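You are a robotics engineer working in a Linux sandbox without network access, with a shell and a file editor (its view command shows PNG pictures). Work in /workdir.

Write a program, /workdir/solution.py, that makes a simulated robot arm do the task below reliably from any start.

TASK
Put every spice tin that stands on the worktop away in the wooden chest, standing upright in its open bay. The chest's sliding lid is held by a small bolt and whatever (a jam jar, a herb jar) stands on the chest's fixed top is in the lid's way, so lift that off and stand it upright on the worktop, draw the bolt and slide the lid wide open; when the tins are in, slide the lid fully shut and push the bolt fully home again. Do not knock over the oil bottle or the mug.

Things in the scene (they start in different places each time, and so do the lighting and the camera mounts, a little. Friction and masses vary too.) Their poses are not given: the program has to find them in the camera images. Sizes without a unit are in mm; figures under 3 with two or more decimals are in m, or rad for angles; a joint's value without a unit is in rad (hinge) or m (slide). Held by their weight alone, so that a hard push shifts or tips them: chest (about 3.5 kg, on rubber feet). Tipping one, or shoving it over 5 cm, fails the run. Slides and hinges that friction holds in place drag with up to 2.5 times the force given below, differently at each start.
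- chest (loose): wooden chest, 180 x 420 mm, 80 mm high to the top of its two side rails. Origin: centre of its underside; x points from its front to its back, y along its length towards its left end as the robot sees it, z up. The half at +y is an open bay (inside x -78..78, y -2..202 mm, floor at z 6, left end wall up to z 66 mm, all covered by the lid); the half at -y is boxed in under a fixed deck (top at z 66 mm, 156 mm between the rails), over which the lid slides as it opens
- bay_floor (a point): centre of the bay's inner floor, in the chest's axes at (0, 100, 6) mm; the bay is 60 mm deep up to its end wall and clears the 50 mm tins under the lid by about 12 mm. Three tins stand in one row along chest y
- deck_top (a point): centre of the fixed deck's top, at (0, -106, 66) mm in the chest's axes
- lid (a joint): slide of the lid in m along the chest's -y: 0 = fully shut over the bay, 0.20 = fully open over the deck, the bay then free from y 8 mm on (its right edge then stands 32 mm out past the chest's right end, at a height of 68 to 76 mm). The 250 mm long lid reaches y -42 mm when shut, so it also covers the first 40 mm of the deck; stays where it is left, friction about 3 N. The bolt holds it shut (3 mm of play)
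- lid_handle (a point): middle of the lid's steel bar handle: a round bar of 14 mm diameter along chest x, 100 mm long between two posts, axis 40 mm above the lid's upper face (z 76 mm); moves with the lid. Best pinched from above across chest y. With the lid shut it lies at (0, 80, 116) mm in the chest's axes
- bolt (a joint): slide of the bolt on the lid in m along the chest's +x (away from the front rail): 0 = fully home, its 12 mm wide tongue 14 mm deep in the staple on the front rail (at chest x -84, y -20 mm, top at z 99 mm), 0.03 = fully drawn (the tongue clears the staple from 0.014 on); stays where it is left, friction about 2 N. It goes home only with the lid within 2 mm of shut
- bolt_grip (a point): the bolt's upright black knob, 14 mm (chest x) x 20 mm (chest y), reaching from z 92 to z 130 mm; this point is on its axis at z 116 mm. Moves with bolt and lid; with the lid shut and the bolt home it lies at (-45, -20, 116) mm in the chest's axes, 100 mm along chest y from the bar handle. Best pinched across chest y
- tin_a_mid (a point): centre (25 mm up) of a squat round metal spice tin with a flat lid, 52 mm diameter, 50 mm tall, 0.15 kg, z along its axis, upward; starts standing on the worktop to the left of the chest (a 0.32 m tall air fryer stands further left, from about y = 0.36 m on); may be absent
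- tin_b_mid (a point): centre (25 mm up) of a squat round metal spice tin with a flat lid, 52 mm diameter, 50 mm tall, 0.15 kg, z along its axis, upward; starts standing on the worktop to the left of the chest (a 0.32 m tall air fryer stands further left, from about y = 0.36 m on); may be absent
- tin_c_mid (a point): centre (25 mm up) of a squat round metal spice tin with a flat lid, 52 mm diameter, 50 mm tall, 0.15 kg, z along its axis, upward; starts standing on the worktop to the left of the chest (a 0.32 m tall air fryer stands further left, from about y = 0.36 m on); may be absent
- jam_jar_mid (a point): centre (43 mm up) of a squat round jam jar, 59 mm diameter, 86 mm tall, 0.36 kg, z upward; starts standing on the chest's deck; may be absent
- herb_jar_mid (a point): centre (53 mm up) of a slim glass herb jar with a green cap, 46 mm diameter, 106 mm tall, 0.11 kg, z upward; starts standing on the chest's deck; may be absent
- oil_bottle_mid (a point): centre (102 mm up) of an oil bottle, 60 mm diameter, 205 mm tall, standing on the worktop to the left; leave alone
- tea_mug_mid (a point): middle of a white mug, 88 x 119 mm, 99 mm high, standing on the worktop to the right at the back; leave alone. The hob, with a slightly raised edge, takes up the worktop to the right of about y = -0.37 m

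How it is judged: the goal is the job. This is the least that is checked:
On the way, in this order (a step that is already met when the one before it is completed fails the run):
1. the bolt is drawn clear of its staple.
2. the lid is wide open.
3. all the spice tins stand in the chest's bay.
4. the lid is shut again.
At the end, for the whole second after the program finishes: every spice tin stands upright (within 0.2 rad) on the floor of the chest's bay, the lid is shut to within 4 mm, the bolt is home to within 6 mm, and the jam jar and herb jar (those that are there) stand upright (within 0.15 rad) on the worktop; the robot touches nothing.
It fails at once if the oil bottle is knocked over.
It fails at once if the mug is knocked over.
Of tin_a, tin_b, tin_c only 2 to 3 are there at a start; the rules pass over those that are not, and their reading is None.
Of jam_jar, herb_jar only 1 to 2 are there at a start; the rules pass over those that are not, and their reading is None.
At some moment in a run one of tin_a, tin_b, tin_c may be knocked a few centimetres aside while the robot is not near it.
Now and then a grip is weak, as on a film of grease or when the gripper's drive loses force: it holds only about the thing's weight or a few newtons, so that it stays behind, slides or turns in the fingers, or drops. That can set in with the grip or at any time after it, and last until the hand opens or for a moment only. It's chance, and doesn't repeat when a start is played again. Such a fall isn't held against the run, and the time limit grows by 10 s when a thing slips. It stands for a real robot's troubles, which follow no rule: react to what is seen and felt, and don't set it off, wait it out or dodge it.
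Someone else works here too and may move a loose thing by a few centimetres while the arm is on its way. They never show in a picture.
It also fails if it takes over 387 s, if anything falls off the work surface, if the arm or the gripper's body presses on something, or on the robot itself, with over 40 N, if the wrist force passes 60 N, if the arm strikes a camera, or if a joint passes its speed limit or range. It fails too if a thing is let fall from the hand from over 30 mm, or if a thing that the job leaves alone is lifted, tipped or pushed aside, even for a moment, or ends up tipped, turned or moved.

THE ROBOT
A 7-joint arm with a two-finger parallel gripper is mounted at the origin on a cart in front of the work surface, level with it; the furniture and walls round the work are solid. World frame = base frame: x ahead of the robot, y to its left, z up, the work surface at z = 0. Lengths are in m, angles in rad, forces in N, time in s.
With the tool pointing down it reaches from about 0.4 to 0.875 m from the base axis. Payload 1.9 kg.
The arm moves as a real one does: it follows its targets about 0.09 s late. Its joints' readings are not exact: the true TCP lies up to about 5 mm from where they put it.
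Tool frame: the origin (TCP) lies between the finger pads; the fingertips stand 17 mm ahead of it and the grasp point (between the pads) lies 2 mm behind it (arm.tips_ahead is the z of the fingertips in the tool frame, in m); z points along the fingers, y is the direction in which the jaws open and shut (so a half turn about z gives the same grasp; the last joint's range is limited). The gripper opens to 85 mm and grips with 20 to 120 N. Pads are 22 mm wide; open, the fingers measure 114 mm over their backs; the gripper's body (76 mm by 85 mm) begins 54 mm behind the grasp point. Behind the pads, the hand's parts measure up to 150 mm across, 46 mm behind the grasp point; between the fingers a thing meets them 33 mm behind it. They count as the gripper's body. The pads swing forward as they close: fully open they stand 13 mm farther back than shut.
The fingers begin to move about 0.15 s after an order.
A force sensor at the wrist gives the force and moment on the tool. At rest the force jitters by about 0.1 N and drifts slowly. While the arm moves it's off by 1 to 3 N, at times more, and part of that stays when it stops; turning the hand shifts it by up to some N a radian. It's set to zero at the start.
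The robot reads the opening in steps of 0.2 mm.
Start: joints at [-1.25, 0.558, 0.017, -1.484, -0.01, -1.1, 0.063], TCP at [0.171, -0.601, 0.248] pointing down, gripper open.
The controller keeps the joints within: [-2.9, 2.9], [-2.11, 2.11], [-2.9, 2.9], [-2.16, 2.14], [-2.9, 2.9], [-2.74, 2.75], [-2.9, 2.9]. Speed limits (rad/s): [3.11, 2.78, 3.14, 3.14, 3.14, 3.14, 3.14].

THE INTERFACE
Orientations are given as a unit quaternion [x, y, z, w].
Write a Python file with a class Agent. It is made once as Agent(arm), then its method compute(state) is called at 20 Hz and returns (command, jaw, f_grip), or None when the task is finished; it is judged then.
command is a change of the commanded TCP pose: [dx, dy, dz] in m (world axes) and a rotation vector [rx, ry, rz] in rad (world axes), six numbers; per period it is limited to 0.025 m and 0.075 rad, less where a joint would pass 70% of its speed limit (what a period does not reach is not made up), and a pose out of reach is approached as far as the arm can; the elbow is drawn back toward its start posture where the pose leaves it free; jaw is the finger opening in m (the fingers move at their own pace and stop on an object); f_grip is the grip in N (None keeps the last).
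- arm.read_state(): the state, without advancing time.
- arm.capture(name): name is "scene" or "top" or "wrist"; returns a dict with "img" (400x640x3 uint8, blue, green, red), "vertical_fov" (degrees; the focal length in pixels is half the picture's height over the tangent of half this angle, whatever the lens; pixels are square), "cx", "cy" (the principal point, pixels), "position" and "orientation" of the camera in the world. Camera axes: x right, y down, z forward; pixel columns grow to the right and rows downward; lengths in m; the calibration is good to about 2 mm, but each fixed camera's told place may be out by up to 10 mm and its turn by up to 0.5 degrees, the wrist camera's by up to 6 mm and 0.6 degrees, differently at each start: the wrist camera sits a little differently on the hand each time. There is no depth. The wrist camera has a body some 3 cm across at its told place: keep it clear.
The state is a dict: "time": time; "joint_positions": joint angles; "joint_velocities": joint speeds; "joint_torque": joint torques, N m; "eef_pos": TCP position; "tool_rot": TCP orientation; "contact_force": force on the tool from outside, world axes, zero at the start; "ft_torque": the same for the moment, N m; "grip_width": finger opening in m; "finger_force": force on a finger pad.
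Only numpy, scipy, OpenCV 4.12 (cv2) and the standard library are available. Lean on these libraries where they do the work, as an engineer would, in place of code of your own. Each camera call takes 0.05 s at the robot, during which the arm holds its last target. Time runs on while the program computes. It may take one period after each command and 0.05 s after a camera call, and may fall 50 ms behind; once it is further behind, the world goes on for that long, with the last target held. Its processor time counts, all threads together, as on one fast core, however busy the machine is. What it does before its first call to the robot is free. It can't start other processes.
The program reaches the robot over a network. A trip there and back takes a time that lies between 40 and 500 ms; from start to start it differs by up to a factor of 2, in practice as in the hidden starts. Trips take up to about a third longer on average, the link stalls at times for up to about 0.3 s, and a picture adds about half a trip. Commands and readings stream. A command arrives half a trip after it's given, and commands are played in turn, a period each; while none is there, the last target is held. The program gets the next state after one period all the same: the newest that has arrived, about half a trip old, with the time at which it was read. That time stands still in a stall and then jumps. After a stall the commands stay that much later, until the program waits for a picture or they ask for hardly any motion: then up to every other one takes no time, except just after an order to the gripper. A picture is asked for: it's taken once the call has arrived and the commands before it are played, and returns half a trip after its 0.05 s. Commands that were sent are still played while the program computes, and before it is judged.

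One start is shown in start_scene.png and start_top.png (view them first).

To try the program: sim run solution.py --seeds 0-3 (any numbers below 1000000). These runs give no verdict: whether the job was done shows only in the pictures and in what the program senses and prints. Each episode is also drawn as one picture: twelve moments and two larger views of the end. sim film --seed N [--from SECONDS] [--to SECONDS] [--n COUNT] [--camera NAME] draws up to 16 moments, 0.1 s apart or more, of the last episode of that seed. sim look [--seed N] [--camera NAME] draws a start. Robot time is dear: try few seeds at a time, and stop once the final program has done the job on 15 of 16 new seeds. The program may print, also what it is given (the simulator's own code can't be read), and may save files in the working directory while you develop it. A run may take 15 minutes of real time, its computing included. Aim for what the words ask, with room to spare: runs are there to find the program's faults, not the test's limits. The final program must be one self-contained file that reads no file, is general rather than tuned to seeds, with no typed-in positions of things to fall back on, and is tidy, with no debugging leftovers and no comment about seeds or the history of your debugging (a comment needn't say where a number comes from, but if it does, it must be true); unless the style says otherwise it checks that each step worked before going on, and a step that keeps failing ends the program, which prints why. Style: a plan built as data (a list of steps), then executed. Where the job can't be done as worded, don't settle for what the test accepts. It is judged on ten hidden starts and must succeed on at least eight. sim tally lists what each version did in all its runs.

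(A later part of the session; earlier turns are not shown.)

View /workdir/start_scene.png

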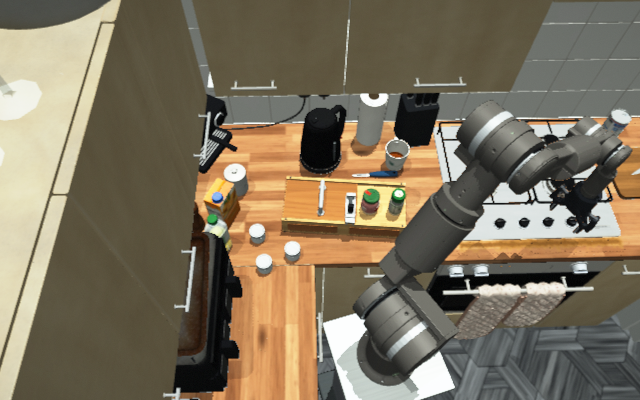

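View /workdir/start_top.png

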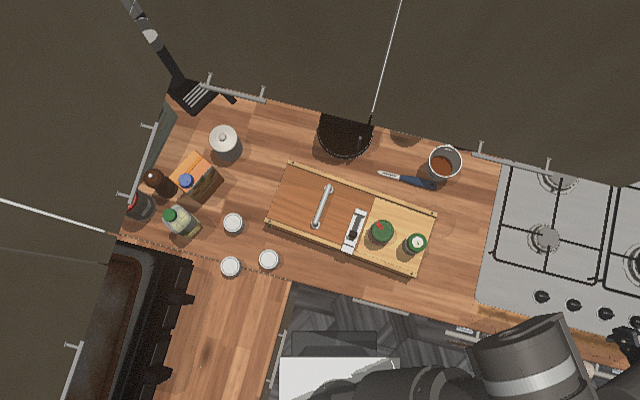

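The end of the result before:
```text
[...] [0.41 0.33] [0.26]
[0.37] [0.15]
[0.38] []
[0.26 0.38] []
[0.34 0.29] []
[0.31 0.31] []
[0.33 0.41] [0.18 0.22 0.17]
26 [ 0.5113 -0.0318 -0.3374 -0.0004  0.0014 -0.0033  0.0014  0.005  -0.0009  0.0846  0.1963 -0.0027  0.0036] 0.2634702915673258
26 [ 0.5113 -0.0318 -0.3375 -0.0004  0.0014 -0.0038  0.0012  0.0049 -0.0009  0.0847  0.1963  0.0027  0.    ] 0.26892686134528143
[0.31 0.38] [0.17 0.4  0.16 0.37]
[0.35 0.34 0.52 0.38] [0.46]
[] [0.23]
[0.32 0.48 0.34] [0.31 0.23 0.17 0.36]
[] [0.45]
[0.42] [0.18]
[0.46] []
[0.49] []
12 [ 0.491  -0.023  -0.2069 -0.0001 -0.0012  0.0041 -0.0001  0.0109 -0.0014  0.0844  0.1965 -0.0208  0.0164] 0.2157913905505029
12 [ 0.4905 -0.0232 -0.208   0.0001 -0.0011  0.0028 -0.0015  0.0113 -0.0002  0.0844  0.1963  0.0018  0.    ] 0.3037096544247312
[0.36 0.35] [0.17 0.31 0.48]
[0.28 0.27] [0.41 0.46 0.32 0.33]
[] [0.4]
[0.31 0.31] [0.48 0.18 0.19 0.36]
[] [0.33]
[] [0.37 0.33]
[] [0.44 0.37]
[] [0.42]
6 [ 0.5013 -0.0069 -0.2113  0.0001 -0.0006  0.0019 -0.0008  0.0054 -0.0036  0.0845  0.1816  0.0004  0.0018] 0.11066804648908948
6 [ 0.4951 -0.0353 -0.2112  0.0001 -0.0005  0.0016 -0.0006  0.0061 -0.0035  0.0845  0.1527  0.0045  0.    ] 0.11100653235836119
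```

```bash
cd /workdir/dev; cat > p1.py <<'E'
"""Put the spice tins away in the bolted chest.

The top camera gives the rough layout and the free worktop. The wrist camera,
calibrated on the four screws in the chest's rails, measures each thing just
before it is handled and checks the result. The job is a list of steps (see
Job.plan), each with an action and a check; actions are generators that yield
one arm command per period. Units are m, rad, N and s.
"""
from collections import namedtuple
from dataclasses import dataclass, replace
from functools import partial
from itertools import combinations, product

import cv2
import numpy as np
from scipy import ndimage
from scipy.optimize import least_squares
from scipy.spatial.transform import Rotation

cv2.setNumThreads(1)

UP = np.array([0.0, 0.0, 1.0])


class StepError(Exception):
    """Something was not as a step needs it; the step may be tried again."""


def distance(a, b):
    """Distance seen from above."""
    return np.linalg.norm(np.asarray(a)[..., :2] - np.asarray(b)[..., :2], axis=-1)


def grid(half_x, half_y, step):
    """Level offsets that cover a rectangle about the origin."""
    xs, ys = (step * np.arange(-round(h / step), round(h / step) + 1) for h in (half_x, half_y))
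    return np.stack(np.meshgrid(xs, ys, [0.0]), -1).reshape(-1, 3)


# ------------------------------------------------------------------ colours
# Each maps a picture to 0..1 and is a ratio, so that shadows hardly matter.

def greyness(img):
    blue, _, red = cv2.split(img.astype(np.float32))
    return np.clip((0.20 - (red - blue) / (red + blue + 4)) / 0.10, 0, 1)


def greenness(img):
    _, green, red = cv2.split(img.astype(np.float32))
    return np.clip(((green - red) / (green + red + 10) - 0.03) / 0.07, 0, 1)


def darkness(img):
    return 1 - np.log(img.max(axis=2).astype(np.float32) / 8 + 1) / np.log(33)


def paleness(img):
    """High on the chest's pale rails and deck, low on its lid and the worktop."""
    _, green, red = cv2.split(img.astype(np.float32))
    return np.clip(green / (red + 1), 0.6, 0.9)


# -------------------------------------------------------------------- things

# The camera looks for the top `cap_height` of a thing, which has `colour`.
Kind = namedtuple("Kind", "name radius height cap_radius cap_height colour grip_depth grip_force")
TIN = Kind("tin", 0.026, 0.050, 0.026, 0.050, greyness, 0.016, 40)
JAM_JAR = Kind("jam jar", 0.0295, 0.086, 0.0275, 0.010, greenness, 0.020, 50)
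HERB_JAR = Kind("herb jar", 0.023, 0.106, 0.0225, 0.022, greenness, 0.020, 40)


@dataclass(eq=False)
class Thing:
    """An upright tin or jar; `foot` is the centre of its underside."""
    kind: Kind
    foot: np.ndarray

    @property
    def top(self):
        return self.foot + UP * self.kind.height

    @property
    def grip_point(self):
        return self.top - UP * self.kind.grip_depth

    def cap(self):
        angle = np.linspace(0, 2 * np.pi, 32, endpoint=False)
        rim = self.top + self.kind.cap_radius * np.c_[np.cos(angle), np.sin(angle), 0 * angle]
        return np.vstack([rim, rim - UP * self.kind.cap_height])

    def gap(self, points):
        return np.maximum(distance(points, self.foot) - self.kind.radius, points[..., 2] - self.top[2])


RAIL_TOP, DECK_TOP, BAY_FLOOR = 0.080, 0.066, 0.006
LID_TRAVEL, BOLT_TRAVEL = 0.200, 0.030
SCREWS = np.array([(x, y, 0.0805) for x in (-0.084, 0.084) for y in (-0.195, 0.195)])
BAY_ROW = (0.166, 0.105, 0.044)


@dataclass
class Chest:
    """The chest's pose and how far its lid and bolt are slid."""
    x: float
    y: float
    yaw: float
    lid: float = 0.0
    bolt: float = 0.0

    @property
    def axes(self):
        """Rows are the chest's axes in the world."""
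        return Rotation.from_euler("z", self.yaw).as_matrix().T

    def world(self, points):
        return np.asarray(points) @ self.axes + (self.x, self.y, 0)

    def local(self, points):
        return (np.asarray(points) - (self.x, self.y, 0)) @ self.axes.T

    def handle(self):
        return self.world((0, 0.080 - self.lid, 0.116))

    def knob(self):
        return self.world((-0.045 + self.bolt, -0.020 - self.lid, 0.116))

    def knob_corners(self):
        corners = np.array(list(product((-0.007, 0.007), (-0.010, 0.010), (-0.024, 0.014))))
        return self.knob() + corners @ self.axes

    def covers(self, points):
        return np.all(np.abs(self.local(points)[..., :2]) < (0.090, 0.210), axis=-1)

    def gap(self, points):
        """Distance from points to the chest's solid parts, negative inside."""
        lid = self.lid
        boxes = np.array([
            [(-0.090, -0.210, 0), (-0.078, 0.210, RAIL_TOP)],           # front rail
            [(0.078, -0.210, 0), (0.090, 0.210, RAIL_TOP)],             # back rail
            [(-0.078, 0.202, 0), (0.078, 0.210, DECK_TOP)],             # end wall
            [(-0.078, -0.210, 0), (0.078, -0.002, DECK_TOP)],           # deck
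            [(-0.078, -0.042 - lid, 0.068), (0.078, 0.208 - lid, 0.076)],   # lid
            [(-0.058, 0.073 - lid, 0.076), (0.058, 0.087 - lid, 0.123)],    # handle
            [(-0.075, -0.037 - lid, 0.076), (0.030, -0.003 - lid, 0.099)],  # bolt
            [(-0.052, -0.030 - lid, 0.076), (-0.008, -0.010 - lid, 0.130)],  # knob
            [(-0.095, -0.037, 0.076), (-0.075, -0.003, 0.099)],         # staple
        ])
        p = self.local(points)[..., None, :]
        out = np.maximum(boxes[:, 0] - p, p - boxes[:, 1])
        return (np.linalg.norm(np.maximum(out, 0), axis=-1) + np.minimum(out.max(-1), 0)).min(-1)


# -------------------------------------------------------------------- vision

class View:
    """A picture with its camera's pose. `mount` corrects the told pose by a
    shift and a rotation vector, both in the camera's axes."""

    def __init__(self, shot, mount=(0,) * 6):
        told = Rotation.from_quat(shot["orientation"])
        self.shot = shot
        self.img = shot["img"]
        self.position = shot["position"] + told.apply(mount[:3])
        self.rotation = (told * Rotation.from_rotvec(mount[3:])).as_matrix()
        self.focal = self.img.shape[0] / 2 / np.tan(np.radians(shot["vertical_fov"]) / 2)
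        self.maps = {}

    def project(self, points):
        p = (points - self.position) @ self.rotation
        return self.focal * p[..., :2] / p[..., 2:] + (self.shot["cx"], self.shot["cy"])

    def sample(self, colour, pixels):
        """A colour map's values at a 2-D array of pixels."""
        if colour not in self.maps:
            self.maps[colour] = colour(self.img).astype(np.float32)
        return cv2.remap(self.maps[colour], pixels.astype(np.float32), None,
                         cv2.INTER_LINEAR, borderMode=cv2.BORDER_REPLICATE)

    def plan_view(self, colour, centre, half, step):
        """A colour map on a level square about `centre`, and its cells' points."""
        size = 2 * round(half / step) + 1
        points = (centre + grid(half, half, step)).reshape(size, size, 3)
        return self.sample(colour, self.project(points)), points

    def match_outline(self, colour, corners, shifts, band):
        """Of the shifts of a convex body, the one with most colour just inside
        its outline and least just outside; also that contrast."""
        hull = cv2.convexHull(self.project(corners).astype(np.float32), returnPoints=False)[:, 0]
        loop = corners[np.r_[hull, hull[0]]]
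        edges = np.diff(self.project(loop), axis=0)
        lengths = np.linalg.norm(edges, axis=1)
        along = np.r_[0, np.cumsum(lengths)]
        at = (np.arange(48) + 0.5) / 48 * along[-1]
        edge = np.searchsorted(along, at) - 1
        points = np.column_stack([np.interp(at, along, axis) for axis in loop.T])
        width = max(1.0, band * self.focal / np.linalg.norm(corners.mean(0) - self.position))
        outward = width * np.c_[edges[edge, 1], -edges[edge, 0]] / lengths[edge, None]
        pixels = self.project(points + shifts[:, None])
        contrast = (self.sample(colour, pixels - outward) - self.sample(colour, pixels + outward)).mean(1)
        return shifts[contrast.argmax()], contrast.max()

    def refine_outline(self, colour, corners):
        rough, _ = self.match_outline(colour, corners, grid(0.006, 0.006, 0.001), 0.002)
        fine, _ = self.match_outline(colour, corners + rough, grid(0.002, 0.002, 0.00025), 0.0006)
        _, contrast = self.match_outline(colour, corners, (rough + fine)[None], 0.003)
        return rough + fine, contrast


def find_chest(view):
    """Rough pose of the shut chest, from its pale rails and deck."""
    step, half = 0.004, 0.26
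    picture, points = view.plan_view(paleness, np.array([0.5, 0, RAIL_TOP]), 0.5, step)
    size = 2 * round(half / step) + 1
    matches = []
    for yaw in np.arange(-0.8, 0.8, 0.02):
        x, y, _ = Chest(0, 0, yaw).local(grid(half, half, step)).T
        pale = (abs(x) < 0.09) & (abs(y) < 0.21) & ((abs(x) > 0.078) | (y < -0.042))
        pale |= (abs(x) < 0.055) & (abs(y - 0.08) < 0.007)
        near = (abs(x) < 0.11) & (abs(y) < 0.23)
        template = (near * (pale - pale[near].mean())).reshape(size, size).astype(np.float32)
        _, score, _, (col, row) = cv2.minMaxLoc(cv2.matchTemplate(picture, template, cv2.TM_CCORR))
        matches.append((score / (template ** 2).sum(), *points[row + size // 2, col + size // 2, :2], yaw))
    score, *pose = max(matches)
    if score < 0.03:
        raise StepError("the chest is not to be seen")
    return Chest(*pose)


def find_screws(view, chest):
    """The rail screws near where `chest` has them: their numbers, where they
    are seen, and the chest moved to fit them."""
    dark, points = view.plan_view(darkness, chest.world(SCREWS.mean(0)), 0.3, 0.001)
    dark = cv2.GaussianBlur(dark, (0, 0), 0.7)
    ring = cv2.circle(np.zeros((11, 11), np.uint8), (5, 5), 4, 1)
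    spottiness = dark - cv2.dilate(dark, ring)
    labels, count = ndimage.label(spottiness > 0.04)
    cells = np.reshape(ndimage.center_of_mass(spottiness, labels, range(1, count + 1)), (-1, 2))
    spots = points[0, 0] + 0.001 * np.c_[cells[:, ::-1], np.zeros(count)]
    expected = chest.world(SCREWS)
    fits = []
    for (i, a), (j, b) in combinations(np.argwhere(distance(expected[:, None], spots) < 0.06), 2):
        if i == j or abs(distance(spots[a], spots[b]) / distance(SCREWS[i], SCREWS[j]) - 1) > 0.05:
            continue
        placed = fit_chest(chest, [i, j], spots[[a, b]]).world(SCREWS)
        errors = distance(placed[:, None], spots)
        numbers = np.flatnonzero(errors.min(1) < 0.012)
        if len(numbers) >= 2:
            misfit = errors.min(1)[numbers].mean() + 0.1 * distance(placed, expected).mean()
            fits.append((misfit - 0.005 * len(numbers), numbers, spots[errors.argmin(1)[numbers]]))
    if not fits:
        raise StepError("the screws in the chest's rails are not to be seen")
    _, numbers, seen = min(fits, key=lambda fit: fit[0])
    return numbers, seen, fit_chest(chest, numbers, seen)


def fit_chest(chest, numbers, seen):
    """The chest moved so that the numbered screws lie nearest to `seen`."""
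    model, seen = SCREWS[numbers] @ (1, 1j, 0), seen @ (1, 1j, 0)
    yaw = np.angle(np.vdot(model - model.mean(), seen - seen.mean()))
    origin = seen.mean() - model.mean() * np.exp(1j * yaw)
    return replace(chest, x=origin.real, y=origin.imag, yaw=yaw)


def calibrate(views, chest):
    """The wrist camera's mount error and the chest's pose, from pictures of
    the screws taken with the hand turned different ways."""
    sightings = []
    for view in views:
        numbers, seen, _ = find_screws(view, chest)
        sightings.append((view.shot, SCREWS[numbers], view.project(seen)))

    def misfit(x):
        errors = [View(shot, x[3:]).project(Chest(*x[:3]).world(screws)) - pixels
                  for shot, screws, pixels in sightings]
        return np.r_[np.vstack(errors).ravel(), x[3:6] / 0.008, x[6:] / 0.015]

    fit = least_squares(misfit, np.r_[chest.x, chest.y, chest.yaw, np.zeros(6)], x_scale=0.01)
    if np.abs(fit.fun).max() > 2.5:
        raise StepError("the pictures of the chest disagree")
    return fit.x[3:], Chest(*fit.x[:3])


def read_slides(view, chest):
    """The chest with its lid and bolt set by where the black knob is seen."""
    def match(lid):
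        trial = replace(chest, lid=lid, bolt=BOLT_TRAVEL / 2)
        shifts = grid(0.016, 0.010, 0.002) @ chest.axes
        rough, _ = view.match_outline(darkness, trial.knob_corners(), shifts, 0.002)
        fine, contrast = view.refine_outline(darkness, trial.knob_corners() + rough)
        x, y, _ = chest.axes @ (rough + fine)
        return contrast, trial.lid - y, trial.bolt + x

    contrast, lid, bolt = max(map(match, np.linspace(0, LID_TRAVEL, 11)))
    if contrast < 0.1:
        raise StepError("the bolt's knob is not to be seen")
    return replace(chest, lid=lid, bolt=bolt)


def find_things(view, kind, feet, min_contrast=0.5):
    """Upright things of a kind within 2 cm of any of `feet`, clearest first."""
    matches = []
    for foot in feet:
        shift, contrast = view.match_outline(kind.colour, Thing(kind, foot).cap(), grid(0.02, 0.02, 0.004), 0.004)
        if contrast < 0.7 * min_contrast:
            continue
        fine, contrast = view.refine_outline(kind.colour, Thing(kind, foot + shift).cap())
        thing = Thing(kind, foot + shift + fine)
        middle = view.sample(kind.colour, view.project(thing.top + grid(0.006, 0.006, 0.002))[None]).mean()
        has_label = middle < 0.6
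        if contrast >= min_contrast and has_label == (kind is HERB_JAR):
            matches.append((contrast, thing))
    things = []
    for _, thing in sorted(matches, key=lambda match: -match[0]):
        if all(distance(thing.foot, other.foot) > 1.7 * kind.radius for other in things):
            things.append(thing)
    return things

E
cat > t1.py <<'E'
from p1 import *
import pickle,time,u
np.set_printoptions(suppress=True,precision=4,linewidth=170)
def sc(v,t): return round(float(v.refine_outline(t.kind.colour,t.cap())[1]),2)
for i in range(8):
    v=View(pickle.load(open('s%d.pkl'%i,'rb'))['top']);t=time.time();c=find_chest(v);t1=time.time()
    T=find_things(v,TIN,np.array([.45,.2,0])+grid(.2,.16,.04))
    for k in (JAM_JAR,HERB_JAR): T+=find_things(v,k,c.world(np.array([0,-.12,DECK_TOP])+grid(.06,.09,.03)))
    print(i,np.array([c.x,c.y,c.yaw]),round(t1-t,2),round(time.time()-t1,2),*[(t.kind.name,t.foot[:2].round(3).tolist(),sc(v,t)) for t in T])
ims=[]
for n,idx in (('e4',[5,1,10]),('e0',[1,2,4]),('e1',[1,2,4])):
    P,L=pickle.load(open(n+'.pkl','rb'));c=find_chest(View(P[0]['top']))
    t=time.time();m,c=calibrate([View(P[i]['wrist']) for i in idx],c);print(n,m,c,time.time()-t)
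    for p in P[1:]:
        v=View(p['wrist'],m);im=v.img.copy()
        try: s=read_slides(v,c);o=np.array([s.lid,s.bolt])*1e3
        except StepError as e:o=None
        T=find_things(v,TIN,np.array([.45,.2,0])+grid(.2,.16,.04))
        for k in (JAM_JAR,HERB_JAR): T+=find_things(v,k,c.world(np.array([0,-.12,DECK_TOP])+grid(.06,.09,.03)))
        print(o,*[(t.kind.name,t.foot[:2].round(4).tolist(),sc(v,t)) for t in T])
        for C in [t.cap() for t in T]+[c.knob_corners()]:
            cv2.polylines(im,[(cv2.convexHull(v.project(C).astype(np.float32))*16).astype(np.int32)],True,(255,0,255),1,cv2.LINE_AA,4)
        ims.append(im)
cv2.imwrite('a.png',u.tile([ims[i] for i in (0,2,4,9,12,13,17,18,20,21,22,24)],3))
E
python3 t1.py
```

View /workdir/dev/a.png

```text
0 [ 0.276  0.18  -0.28 ] 0.14 0.07 ('tin', [0.403, 0.173], 1.0) ('tin', [0.398, 0.27], 0.99)
1 [ 0.264  0.184 -0.28 ] 0.14 0.07 ('tin', [0.384, 0.188], 0.97) ('tin', [0.486, 0.297], 0.96) ('tin', [0.392, 0.278], 0.96)
2 [ 0.512 -0.032 -0.22 ] 0.13 0.07 ('tin', [0.414, 0.272], 0.98) ('tin', [0.41, 0.169], 0.98) ('tin', [0.506, 0.275], 0.97) ('herb jar', [0.456, -0.198], 0.99)
3 [ 0.492 -0.032 -0.3  ] 0.13 0.08 ('tin', [0.496, 0.271], 0.99) ('tin', [0.387, 0.168], 0.98) ('jam jar', [0.463, -0.106], 0.91) ('herb jar', [0.451, -0.203], 0.98)
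4 [ 0.5   -0.028 -0.34 ] 0.13 0.08 ('tin', [0.388, 0.176], 0.99) ('tin', [0.488, 0.278], 0.98) ('tin', [0.394, 0.27], 0.97) ('herb jar', [0.458, -0.097], 0.98)
5 [ 0.504 -0.016 -0.38 ] 0.13 0.08 ('tin', [0.392, 0.186], 0.96) ('tin', [0.392, 0.266], 0.96) ('tin', [0.507, 0.271], 0.93) ('jam jar', [0.438, -0.174], 0.91) ('herb jar', [0.464, -0.09], 0.99)
6 [ 0.504 -0.024 -0.34 ] 0.13 0.08 ('tin', [0.405, 0.178], 0.98) ('tin', [0.402, 0.265], 0.96) ('jam jar', [0.414, -0.18], 0.89) ('herb jar', [0.451, -0.088], 0.97)
7 [ 0.508  0.    -0.36 ] 0.13 0.08 ('tin', [0.407, 0.277], 0.98) ('tin', [0.394, 0.187], 0.97) ('tin', [0.494, 0.275], 0.97) ('jam jar', [0.472, -0.066], 0.92) ('herb jar', [0.435, -0.162], 0.97)
e4 [ 0.001   0.0022 -0.0012  0.0032  0.0015  0.0012] Chest(x=np.float64(0.5107318950862841), y=np.float64(-0.03168694432567543), yaw=np.float64(-0.34042647130626963), lid=0.0, bolt=0.0) 0.1119225025177002
[0.0835 0.7643] ('tin', [0.4982, 0.276], 0.99) ('tin', [0.4035, 0.2672], 0.81) ('tin', [0.3975, 0.1735], 0.55) ('herb jar', [0.4699, -0.101], 0.75)
[-0.7904  0.9852] ('tin', [0.4982, 0.2755], 0.92) ('tin', [0.4032, 0.267], 0.67) ('tin', [0.3975, 0.1735], 0.55) ('herb jar', [0.4699, -0.1008], 0.79)
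[ 3.5582 -0.7478] ('tin', [0.399, 0.173], 0.79) ('herb jar', [0.4699, -0.1022], 0.93)
[ 3.2539 -1.3861] ('herb jar', [0.4694, -0.1017], 0.85)
[ 2.2774 -0.4094] ('herb jar', [0.4702, -0.1017], 0.85)
[0.0835 0.7643] ('tin', [0.3978, 0.1748], 0.85) ('herb jar', [0.4702, -0.1008], 0.82)
[-2.0687 -1.5548] ('tin', [0.498, 0.2765], 1.0) ('tin', [0.398, 0.174], 0.99)
[-4.9887  7.8887] ('tin', [0.4975, 0.2765], 0.8) ('tin', [0.3978, 0.174], 0.79)
None ('tin', [0.4982, 0.2758], 1.0) ('tin', [0.4042, 0.2668], 0.98) ('tin', [0.3975, 0.1738], 0.76)
None ('tin', [0.398, 0.1738], 1.0) ('tin', [0.405, 0.2665], 0.98) ('tin', [0.4985, 0.277], 0.66)
[-2.4861 -0.3765] ('tin', [0.3985, 0.1735], 0.98) ('tin', [0.4045, 0.2678], 0.67)
[-1.9148 -0.0869] ('tin', [0.3988, 0.1733], 0.99) ('tin', [0.4982, 0.2755], 0.99) ('tin', [0.4043, 0.2662], 0.97)
Traceback (most recent call last):
  File "/workdir/dev/t1.py", line 13, in <module>
    t=time.time();m,c=calibrate([View(P[i]['wrist']) for i in idx],c);print(n,m,c,time.time()-t)
                      ~~~~~~~~~^^^^^^^^^^^^^^^^^^^^^^^^^^^^^^^^^^^^^^
  File "/workdir/dev/p1.py", line 269, in calibrate
    numbers, seen, _ = find_screws(view, chest)
                       ~~~~~~~~~~~^^^^^^^^^^^^^
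  File "/workdir/dev/p1.py", line 251, in find_screws
    raise StepError("the screws in the chest's rails are not to be seen")
p1.StepError: the screws in the chest's rails are not to be seen
```

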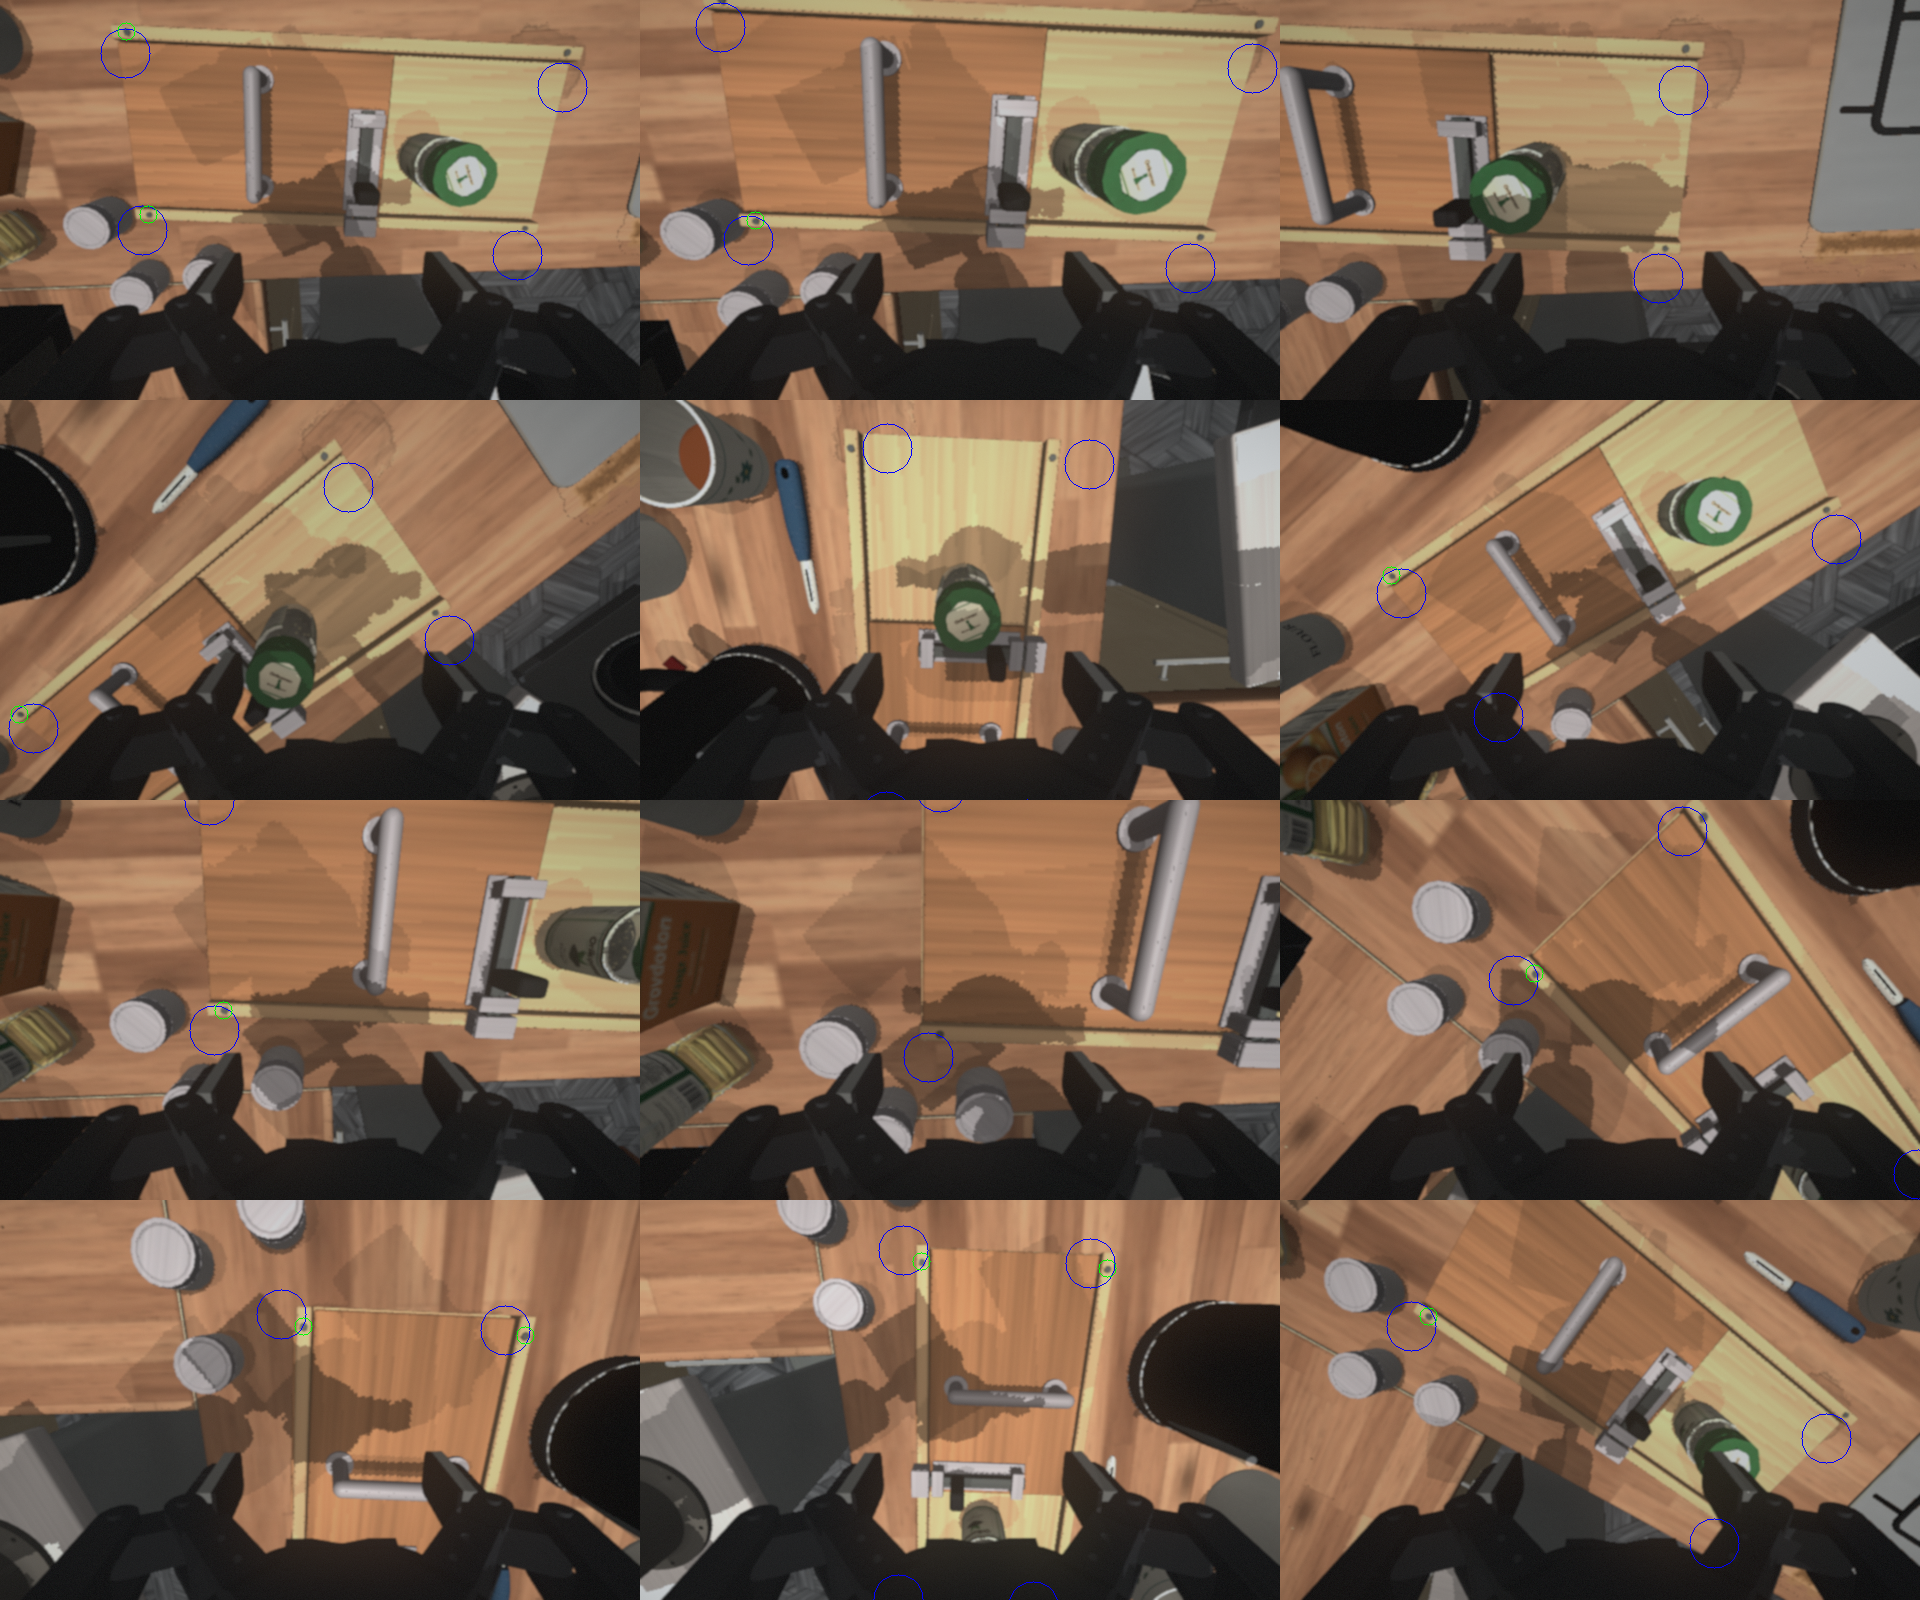

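```bash
cd /workdir/dev; python3 - <<'E'
s=open('p1.py').read()
s=s.replace("    return np.clip(green / (red + 1), 0.6, 0.9)","    return np.clip((green / (red + 1) - 0.65) / 0.25, 0, 1) * (1 - greyness(img))")
a=s.index("def find_chest");b=s.index("def find_screws")
s=s[:a]+'''def find_chest(view):
    """Rough pose of the shut chest, from its pale rails and deck and its steel parts."""
    step, half = 0.004, 0.26
    ahead = np.array([0.5, 0, RAIL_TOP])
    pale_seen, points = view.plan_view(paleness, ahead, 0.5, step)
    picture = np.dstack([pale_seen, view.sample(greyness, view.project(points))])
    size = 2 * round(half / step) + 1
    matches = []
    for yaw in np.arange(-0.8, 0.8, 0.02):
        x, y, _ = Chest(0, 0, yaw).local(grid(half, half, step)).T
        near = (abs(x) < 0.11) & (abs(y) < 0.23)
        pale = (abs(x) < 0.09) & (abs(y) < 0.21) & ((abs(x) > 0.078) | (y < -0.042))
        handle = (abs(x) < 0.055) & (abs(y - 0.08) < 0.007)
        bolt = (abs(x + 0.032) < 0.06) & (abs(y + 0.02) < 0.015)
        template = np.stack([part / part.sum() - near / near.sum() for part in (pale, handle | bolt)], -1)
        scores = cv2.matchTemplate(picture, template.reshape(size, size, 2).astype(np.float32), cv2.TM_CCORR)
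        _, score, _, (col, row) = cv2.minMaxLoc(scores)
        matches.append((score, *points[row + size // 2, col + size // 2, :2], yaw))
    score, *pose = max(matches)
    if score < 0.5:
        raise StepError("the chest is not to be seen")
    return Chest(*pose)


'''+s[b:]
open('p1.py','w').write(s)
E
python3 t1.py | cut -c1-230
```

View /workdir/dev/a.png

```text
0 [ 0.496 -0.02  -0.2  ] 0.27 0.08 ('tin', [0.403, 0.173], 1.0) ('tin', [0.398, 0.27], 0.99) ('jam jar', [0.448, -0.185], 0.91) ('herb jar', [0.481, -0.099], 0.99)
1 [ 0.496  0.016 -0.2  ] 0.27 0.08 ('tin', [0.384, 0.188], 0.97) ('tin', [0.486, 0.297], 0.96) ('tin', [0.392, 0.278], 0.96) ('jam jar', [0.449, -0.059], 0.91) ('herb jar', [0.445, -0.142], 0.99)
2 [ 0.512 -0.032 -0.22 ] 0.27 0.08 ('tin', [0.414, 0.272], 0.98) ('tin', [0.41, 0.169], 0.98) ('tin', [0.506, 0.275], 0.97) ('herb jar', [0.456, -0.198], 0.99)
3 [ 0.492 -0.032 -0.28 ] 0.27 0.08 ('tin', [0.496, 0.271], 0.99) ('tin', [0.387, 0.168], 0.98) ('jam jar', [0.463, -0.106], 0.91) ('herb jar', [0.451, -0.203], 0.98)
4 [ 0.5   -0.028 -0.34 ] 0.27 0.08 ('tin', [0.388, 0.176], 0.99) ('tin', [0.488, 0.278], 0.98) ('tin', [0.394, 0.27], 0.97) ('herb jar', [0.458, -0.097], 0.98)
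5 [ 0.508 -0.016 -0.36 ] 0.27 0.09 ('tin', [0.392, 0.186], 0.96) ('tin', [0.392, 0.266], 0.96) ('tin', [0.507, 0.271], 0.93) ('jam jar', [0.438, -0.174], 0.91) ('herb jar', [0.464, -0.09], 0.99)
6 [ 0.504 -0.024 -0.34 ] 0.26 0.08 ('tin', [0.405, 0.178], 0.98) ('tin', [0.402, 0.265], 0.96) ('jam jar', [0.414, -0.18], 0.89) ('herb jar', [0.451, -0.088], 0.97)
7 [ 0.508  0.004 -0.36 ] 0.27 0.08 ('tin', [0.407, 0.277], 0.98) ('tin', [0.394, 0.187], 0.97) ('tin', [0.494, 0.275], 0.97) ('jam jar', [0.472, -0.066], 0.92) ('herb jar', [0.435, -0.162], 0.97)
e4 [ 0.001   0.0022 -0.0012  0.0032  0.0015  0.0012] Chest(x=np.float64(0.5107318950862841), y=np.float64(-0.03168694432567543), yaw=np.float64(-0.34042647130626963), lid=0.0, bolt=0.0) 0.0991203784942627
[0.0835 0.7643] ('tin', [0.4982, 0.276], 0.99) ('tin', [0.4035, 0.2672], 0.81) ('tin', [0.3975, 0.1735], 0.55) ('herb jar', [0.4699, -0.101], 0.75)
[-0.7904  0.9852] ('tin', [0.4982, 0.2755], 0.92) ('tin', [0.4032, 0.267], 0.67) ('tin', [0.3975, 0.1735], 0.55) ('herb jar', [0.4699, -0.1008], 0.79)
[ 3.5582 -0.7478] ('tin', [0.399, 0.173], 0.79) ('herb jar', [0.4699, -0.1022], 0.93)
[ 3.2539 -1.3861] ('herb jar', [0.4694, -0.1017], 0.85)
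[ 2.2774 -0.4094] ('herb jar', [0.4702, -0.1017], 0.85)
[0.0835 0.7643] ('tin', [0.3978, 0.1748], 0.85) ('herb jar', [0.4702, -0.1008], 0.82)
[-2.0687 -1.5548] ('tin', [0.498, 0.2765], 1.0) ('tin', [0.398, 0.174], 0.99)
[-4.9887  7.8887] ('tin', [0.4975, 0.2765], 0.8) ('tin', [0.3978, 0.174], 0.79)
None ('tin', [0.4982, 0.2758], 1.0) ('tin', [0.4042, 0.2668], 0.98) ('tin', [0.3975, 0.1738], 0.76)
None ('tin', [0.398, 0.1738], 1.0) ('tin', [0.405, 0.2665], 0.98) ('tin', [0.4985, 0.277], 0.66)
[-2.4861 -0.3765] ('tin', [0.3985, 0.1735], 0.98) ('tin', [0.4045, 0.2678], 0.67)
[-1.9148 -0.0869] ('tin', [0.3988, 0.1733], 0.99) ('tin', [0.4982, 0.2755], 0.99) ('tin', [0.4043, 0.2662], 0.97)
e0 [ 0.0002 -0.0019  0.0049 -0.0044  0.0156  0.0002] Chest(x=np.float64(0.4896801299265494), y=np.float64(-0.025036860948041483), yaw=np.float64(-0.20806048832105875), lid=0.0, bolt=0.0) 0.09996366500854492
[ 3.9484 -0.7554] ('jam jar', [0.4422, -0.1907], 0.92) ('herb jar', [0.4741, -0.1038], 0.99)
[0.1498 1.7094] ('tin', [0.3888, 0.2645], 0.75) ('jam jar', [0.4427, -0.1882], 0.69) ('herb jar', [0.4751, -0.1011], 1.0)
[-2.8235  8.0596] ('tin', [0.4035, 0.165], 0.82) ('herb jar', [0.4813, -0.1041], 0.63)
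[-0.2497  2.3916] ('herb jar', [0.4753, -0.1008], 1.0)
[-7.2145  0.9103] ('tin', [0.396, 0.1792], 0.51) ('herb jar', [0.4755, -0.094], 0.98)
[-5.7038 -1.193 ] ('tin', [0.3883, 0.2665], 0.99) ('tin', [0.394, 0.1698], 0.97) ('tin', [0.3143, 0.3498], 0.55)
None ('tin', [0.3948, 0.1703], 0.98) ('tin', [0.3893, 0.2668], 0.9)
None ('tin', [0.3893, 0.2668], 0.99) ('tin', [0.395, 0.1703], 0.97)
e1 [ 0.0002 -0.0014  0.0036 -0.001   0.0089 -0.0015] Chest(x=np.float64(0.5045021606060649), y=np.float64(0.005502149866059019), yaw=np.float64(-0.2123345137797248), lid=0.0, bolt=0.0) 0.1005089282989502
[ 4.4845 -0.7005] ('tin', [0.3933, 0.1768], 0.58) ('jam jar', [0.4578, -0.0701], 0.91) ('herb jar', [0.4546, -0.1539], 0.77)
[-0.9698  0.9664] ('tin', [0.4952, 0.285], 0.68) ('tin', [0.3995, 0.2702], 0.67) ('jam jar', [0.4588, -0.0671], 0.56) ('herb jar', [0.4541, -0.1517], 0.56)
[ 2.8411 -1.0089] ('tin', [0.3915, 0.174], 0.72) ('jam jar', [0.4555, -0.0733], 0.8)
[-1.8083  1.2971]
[-0.4888  4.8946] ('jam jar', [0.4618, -0.0708], 0.74)
[ 2.2996 -0.8699] ('tin', [0.4002, 0.2703], 0.99) ('tin', [0.393, 0.1805], 0.97) ('tin', [0.4945, 0.2882], 0.97) ('tin', [0.3232, 0.3642], 0.56)
None ('tin', [0.3938, 0.181], 0.99) ('tin', [0.495, 0.2885], 0.99) ('tin', [0.401, 0.2703], 0.96)
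None ('tin', [0.3935, 0.181], 0.99) ('tin', [0.4013, 0.27], 0.99) ('tin', [0.495, 0.2885], 0.99)
```

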